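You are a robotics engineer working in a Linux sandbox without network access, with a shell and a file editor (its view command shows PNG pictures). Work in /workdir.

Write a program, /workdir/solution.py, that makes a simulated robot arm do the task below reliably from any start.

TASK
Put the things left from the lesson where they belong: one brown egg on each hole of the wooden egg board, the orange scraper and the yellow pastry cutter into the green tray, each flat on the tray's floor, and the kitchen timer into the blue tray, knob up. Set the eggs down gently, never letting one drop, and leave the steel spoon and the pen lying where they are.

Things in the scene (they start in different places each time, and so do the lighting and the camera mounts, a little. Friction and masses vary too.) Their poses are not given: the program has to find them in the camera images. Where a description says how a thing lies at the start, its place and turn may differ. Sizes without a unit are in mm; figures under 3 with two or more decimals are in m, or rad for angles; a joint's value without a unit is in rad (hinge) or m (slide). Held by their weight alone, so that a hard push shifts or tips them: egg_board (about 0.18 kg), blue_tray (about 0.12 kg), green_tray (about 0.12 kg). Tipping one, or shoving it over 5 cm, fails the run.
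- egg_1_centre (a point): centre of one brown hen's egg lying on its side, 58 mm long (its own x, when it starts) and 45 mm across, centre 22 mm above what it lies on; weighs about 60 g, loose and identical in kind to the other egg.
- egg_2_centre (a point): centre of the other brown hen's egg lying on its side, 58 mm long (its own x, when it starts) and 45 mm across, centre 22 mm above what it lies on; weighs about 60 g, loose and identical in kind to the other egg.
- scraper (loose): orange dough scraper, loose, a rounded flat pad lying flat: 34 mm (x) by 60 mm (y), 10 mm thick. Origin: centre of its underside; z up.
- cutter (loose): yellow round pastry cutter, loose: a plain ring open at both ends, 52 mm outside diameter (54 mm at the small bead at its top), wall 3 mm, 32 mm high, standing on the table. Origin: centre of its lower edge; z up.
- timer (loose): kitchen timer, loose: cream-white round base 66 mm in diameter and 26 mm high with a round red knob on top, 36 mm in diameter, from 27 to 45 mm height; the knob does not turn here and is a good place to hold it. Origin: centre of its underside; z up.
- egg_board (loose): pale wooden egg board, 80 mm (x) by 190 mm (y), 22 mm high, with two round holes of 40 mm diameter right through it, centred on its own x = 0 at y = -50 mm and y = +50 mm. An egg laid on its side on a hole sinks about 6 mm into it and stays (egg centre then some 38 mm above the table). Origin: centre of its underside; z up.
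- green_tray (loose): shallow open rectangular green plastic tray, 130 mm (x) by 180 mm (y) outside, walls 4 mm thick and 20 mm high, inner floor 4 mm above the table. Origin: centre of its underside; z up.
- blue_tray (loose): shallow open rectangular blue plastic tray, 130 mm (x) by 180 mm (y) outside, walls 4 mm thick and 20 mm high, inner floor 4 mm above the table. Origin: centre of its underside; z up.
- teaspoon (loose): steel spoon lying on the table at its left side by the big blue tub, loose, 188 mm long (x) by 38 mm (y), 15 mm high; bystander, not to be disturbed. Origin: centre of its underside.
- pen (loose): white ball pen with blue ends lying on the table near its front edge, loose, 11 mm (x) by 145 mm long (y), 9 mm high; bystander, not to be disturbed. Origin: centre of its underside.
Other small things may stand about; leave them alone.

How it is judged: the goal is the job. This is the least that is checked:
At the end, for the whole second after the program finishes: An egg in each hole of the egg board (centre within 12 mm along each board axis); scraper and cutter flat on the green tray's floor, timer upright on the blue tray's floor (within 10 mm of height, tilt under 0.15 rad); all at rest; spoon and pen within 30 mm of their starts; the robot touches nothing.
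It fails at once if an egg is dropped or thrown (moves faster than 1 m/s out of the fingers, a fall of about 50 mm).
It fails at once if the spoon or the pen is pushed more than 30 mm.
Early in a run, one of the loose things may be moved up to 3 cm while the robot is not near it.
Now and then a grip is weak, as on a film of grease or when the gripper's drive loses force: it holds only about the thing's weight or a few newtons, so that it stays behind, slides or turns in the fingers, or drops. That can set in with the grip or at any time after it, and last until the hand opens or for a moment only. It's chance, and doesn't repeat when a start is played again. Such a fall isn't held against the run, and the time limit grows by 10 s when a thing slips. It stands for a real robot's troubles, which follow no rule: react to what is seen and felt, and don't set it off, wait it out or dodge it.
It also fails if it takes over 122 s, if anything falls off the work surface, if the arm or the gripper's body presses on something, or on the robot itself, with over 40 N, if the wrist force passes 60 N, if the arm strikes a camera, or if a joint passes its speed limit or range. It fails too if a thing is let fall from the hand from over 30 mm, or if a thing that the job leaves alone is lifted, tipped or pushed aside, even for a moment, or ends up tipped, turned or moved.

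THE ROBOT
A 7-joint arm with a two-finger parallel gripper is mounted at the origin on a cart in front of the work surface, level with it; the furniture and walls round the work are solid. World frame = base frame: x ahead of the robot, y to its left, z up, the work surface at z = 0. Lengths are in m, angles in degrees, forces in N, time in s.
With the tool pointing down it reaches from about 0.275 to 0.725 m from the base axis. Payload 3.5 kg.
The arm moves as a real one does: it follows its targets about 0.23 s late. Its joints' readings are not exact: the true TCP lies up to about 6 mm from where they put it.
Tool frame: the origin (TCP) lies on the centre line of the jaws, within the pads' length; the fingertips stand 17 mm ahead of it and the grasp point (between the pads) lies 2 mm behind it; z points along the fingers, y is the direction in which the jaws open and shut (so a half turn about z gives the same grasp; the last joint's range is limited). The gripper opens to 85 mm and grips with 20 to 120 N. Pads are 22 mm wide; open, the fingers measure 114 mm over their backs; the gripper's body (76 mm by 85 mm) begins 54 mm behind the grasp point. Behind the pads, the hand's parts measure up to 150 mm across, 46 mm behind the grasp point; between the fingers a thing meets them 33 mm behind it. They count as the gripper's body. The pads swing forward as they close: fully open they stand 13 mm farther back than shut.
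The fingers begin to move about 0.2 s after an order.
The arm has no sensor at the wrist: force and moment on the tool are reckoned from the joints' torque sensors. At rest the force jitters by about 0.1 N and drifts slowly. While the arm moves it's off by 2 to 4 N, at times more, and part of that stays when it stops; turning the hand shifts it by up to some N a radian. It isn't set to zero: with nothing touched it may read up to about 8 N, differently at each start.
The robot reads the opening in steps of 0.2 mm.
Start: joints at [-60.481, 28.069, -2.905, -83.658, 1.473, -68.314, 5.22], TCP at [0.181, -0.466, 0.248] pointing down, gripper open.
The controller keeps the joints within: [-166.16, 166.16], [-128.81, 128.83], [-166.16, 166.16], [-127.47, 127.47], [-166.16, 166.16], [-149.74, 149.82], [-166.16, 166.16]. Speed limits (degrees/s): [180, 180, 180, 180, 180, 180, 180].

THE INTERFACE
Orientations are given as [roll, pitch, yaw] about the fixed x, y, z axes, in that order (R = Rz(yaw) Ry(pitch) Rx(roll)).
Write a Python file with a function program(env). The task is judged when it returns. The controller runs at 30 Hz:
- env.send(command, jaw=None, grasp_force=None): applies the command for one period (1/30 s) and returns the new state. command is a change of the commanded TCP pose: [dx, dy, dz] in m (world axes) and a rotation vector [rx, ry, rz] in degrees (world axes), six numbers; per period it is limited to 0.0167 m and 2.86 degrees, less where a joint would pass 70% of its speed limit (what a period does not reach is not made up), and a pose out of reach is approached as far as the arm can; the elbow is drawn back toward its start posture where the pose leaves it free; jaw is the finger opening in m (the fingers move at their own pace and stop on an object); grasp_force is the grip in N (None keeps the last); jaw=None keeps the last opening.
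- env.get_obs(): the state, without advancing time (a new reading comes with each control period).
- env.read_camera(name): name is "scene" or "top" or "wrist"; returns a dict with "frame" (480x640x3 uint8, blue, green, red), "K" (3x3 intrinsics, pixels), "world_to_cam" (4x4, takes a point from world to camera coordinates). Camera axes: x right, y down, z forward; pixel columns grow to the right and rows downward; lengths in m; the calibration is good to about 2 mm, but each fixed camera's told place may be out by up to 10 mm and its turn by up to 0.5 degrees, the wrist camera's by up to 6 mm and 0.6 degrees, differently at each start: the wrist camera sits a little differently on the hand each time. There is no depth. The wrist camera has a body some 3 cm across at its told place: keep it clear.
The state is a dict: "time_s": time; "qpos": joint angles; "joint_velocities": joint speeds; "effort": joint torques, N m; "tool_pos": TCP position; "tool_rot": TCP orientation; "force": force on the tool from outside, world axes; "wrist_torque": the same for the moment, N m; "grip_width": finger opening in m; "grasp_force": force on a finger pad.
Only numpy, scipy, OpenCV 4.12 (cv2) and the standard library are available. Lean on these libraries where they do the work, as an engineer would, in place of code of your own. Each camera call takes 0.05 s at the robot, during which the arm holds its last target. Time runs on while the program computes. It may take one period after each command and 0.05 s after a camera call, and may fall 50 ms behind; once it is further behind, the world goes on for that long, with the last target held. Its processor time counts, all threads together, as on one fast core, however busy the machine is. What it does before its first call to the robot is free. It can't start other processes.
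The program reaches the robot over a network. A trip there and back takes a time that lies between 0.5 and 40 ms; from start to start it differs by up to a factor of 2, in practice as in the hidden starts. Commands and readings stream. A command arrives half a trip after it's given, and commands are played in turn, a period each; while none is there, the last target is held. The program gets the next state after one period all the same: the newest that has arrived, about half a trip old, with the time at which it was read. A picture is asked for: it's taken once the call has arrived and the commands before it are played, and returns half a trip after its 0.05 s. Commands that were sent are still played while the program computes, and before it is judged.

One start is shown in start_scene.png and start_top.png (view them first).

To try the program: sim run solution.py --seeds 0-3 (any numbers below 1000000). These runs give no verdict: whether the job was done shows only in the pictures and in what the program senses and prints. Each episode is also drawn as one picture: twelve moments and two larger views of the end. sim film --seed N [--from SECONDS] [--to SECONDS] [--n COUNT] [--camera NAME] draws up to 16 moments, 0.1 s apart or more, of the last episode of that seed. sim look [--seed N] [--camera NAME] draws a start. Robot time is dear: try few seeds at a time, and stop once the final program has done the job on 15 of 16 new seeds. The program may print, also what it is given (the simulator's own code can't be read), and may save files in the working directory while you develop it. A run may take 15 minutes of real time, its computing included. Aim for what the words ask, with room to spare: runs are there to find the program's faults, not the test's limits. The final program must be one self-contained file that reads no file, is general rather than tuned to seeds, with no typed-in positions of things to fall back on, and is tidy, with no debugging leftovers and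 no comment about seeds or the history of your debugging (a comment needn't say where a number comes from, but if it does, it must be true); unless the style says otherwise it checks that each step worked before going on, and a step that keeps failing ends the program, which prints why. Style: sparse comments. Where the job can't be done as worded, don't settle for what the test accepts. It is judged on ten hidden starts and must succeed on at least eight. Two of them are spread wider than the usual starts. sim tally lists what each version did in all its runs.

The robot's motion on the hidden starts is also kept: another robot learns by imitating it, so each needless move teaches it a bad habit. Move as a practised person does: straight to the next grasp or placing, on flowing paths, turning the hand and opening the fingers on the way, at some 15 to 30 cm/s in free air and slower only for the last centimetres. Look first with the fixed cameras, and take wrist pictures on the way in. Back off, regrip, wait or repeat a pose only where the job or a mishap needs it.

View /workdir/start_scene.png

View /workdir/start_top.png

```bash
cd /workdir; ls -la; sim --help; sim run --help; sim look --help; sim film --help; nproc; python3 -V
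```

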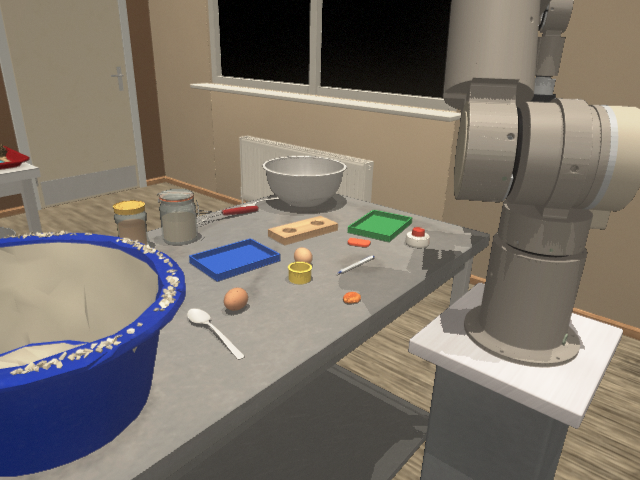

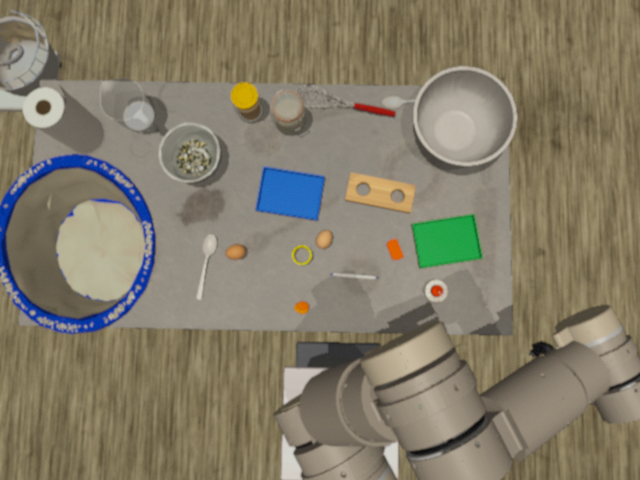

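```text
total 836
drwxr-xr-x  3 agent agent   4096 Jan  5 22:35 .
drwxr-xr-x 23 root  root    4096 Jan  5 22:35 ..
drwxr-xr-x  2 agent agent   4096 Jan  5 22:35 pics
-rw-r--r--  1 agent agent 420674 Jan  1  1970 start_scene.png
-rw-r--r--  1 agent agent 419157 Jan  1  1970 start_top.png
usage: sim [-h] {run,look,film,tally} ...

positional arguments:
  {run,look,film,tally}

options:
  -h, --help            show this help message and exit
usage: sim run [-h] [--seeds SEEDS] [--film] program

positional arguments:
  program

options:
  -h, --help     show this help message and exit
  --seeds SEEDS
  --film
usage: sim look [-h] [--seed SEED] [--camera CAMERA]

options:
  -h, --help       show this help message and exit
  --seed SEED
  --camera CAMERA
usage: sim film [-h] [--seed SEED] [--from START] [--to STOP] [--n N]
                [--camera CAMERA]

options:
  -h, --help       show this help message and exit
  --seed SEED
  --from START
  --to STOP
  --n N
  --camera CAMERA
4
Python 3.13.15
```

```bash
cd /workdir; mkdir -p dev; cat > dev/cap.py <<'E'
import numpy as np, cv2, pickle, time
def program(env):
    o=env.get_obs(); print(o)
    d={n:env.read_camera(n) for n in ('top','scene','wrist')}
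    for n in d: print(n,d[n]['K'],np.linalg.inv(d[n]['world_to_cam']).round(4))
    d['obs']=o
    pickle.dump(d,open('/workdir/dev/cap_%d.pkl'%(time.time()*1000),'wb'))
E
time sim run dev/cap.py --seeds 0-0; for s in 1 2 3 4 5 6; do sim look --seed $s --camera top; done; ls pics dev; sim tally
```

```text
seed 0: ran (1.55 s)
  peaks (forces smoothed over 0.04 s; joint_speed as a share of its limit): {'wrist_N': 0.06, 'joint_speed': 0.0}
  printed:
    {'time_s': 0.0, 'qpos': array([-60.48039817,  28.07182792,  -2.80447339, -84.02975088,
             1.53022894, -68.31213526,   5.21981033]), 'joint_velocities': array([-0.06287238, -0.08200358, -0.08433415, -0.00592362,  0.10959239,
            0.25982807,  0.00265976]), 'effort': array([ -2.24352518, -78.26484661,  -9.6608373 ,  25.68853213,
            -3.48051699,   0.74576798,   0.15735789]), 'tool_pos': array([ 0.18047302, -0.46315928,  0.24605181]), 'tool_rot': array([-179.93609313,    0.38650448,  -68.74924043]), 'force': array([ 2.70115818,  3.57518819, -5.8853262 ]), 'wrist_torque': array([ 0.56608522, -0.18684932,  0.14417319]), 'grasp_force': 0.0, 'grip_width': 0.085324}
    top [[526.43008183   0.         329.42356512]
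     [  0.         526.43008183 242.10110422]
     [  0.           0.           1.        ]] [[-2.0000e-04 -9.9140e-01  1.3100e-01  3.2350e-01]
     [-1.0000e+00 -0.0000e+00 -1.6000e-03  3.7700e-02]
     [ 1.5000e-03 -1.3100e-01 -9.9140e-01  1.4729e+00]
     [ 0.0000e+00  0.0000e+00  0.0000e+00  1.0000e+00]]
    scene [[486.13712923   0.         319.35292504]
     [  0.         486.13712923 241.31726404]
     [  0.           0.           1.        ]] [[-0.7956 -0.2241  0.5628 -0.1941]
     [-0.6053  0.3316 -0.7236  0.8607]
     [-0.0245 -0.9164 -0.3995  0.5152]
     [ 0.      0.      0.      1.    ]]
    wrist [[405.97790489   0.         316.81599931]
     [  0.         405.97790489 237.53655798]
     [  0.           0.           1.        ]] [[-0.9321 -0.3443 -0.1124  0.2312]
     [-0.3622  0.8844  0.2945 -0.5291]
     [-0.002   0.3152 -0.949   0.3712]
     [ 0.      0.      0.      1.    ]]
1 run
picture: /workdir/pics/look_1.png
picture: /workdir/pics/look_2.png
picture: /workdir/pics/look_3.png
picture: /workdir/pics/look_4.png
picture: /workdir/pics/look_5.png
picture: /workdir/pics/look_6.png
dev:
cap.py
cap_1799188592320.pkl

pics:
look_1.png
look_2.png
look_3.png
look_4.png
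look_5.png
look_6.png
version 1, dev/cap.py: 1 runs, on seeds 0; peak wrist force 0 N, highest fall 0 mm, largest shift of a thing to be left alone 0 mm
The program as it stands hasn't run.

real	0m5.040s
user	0m0.021s
sys	0m0.004s
```

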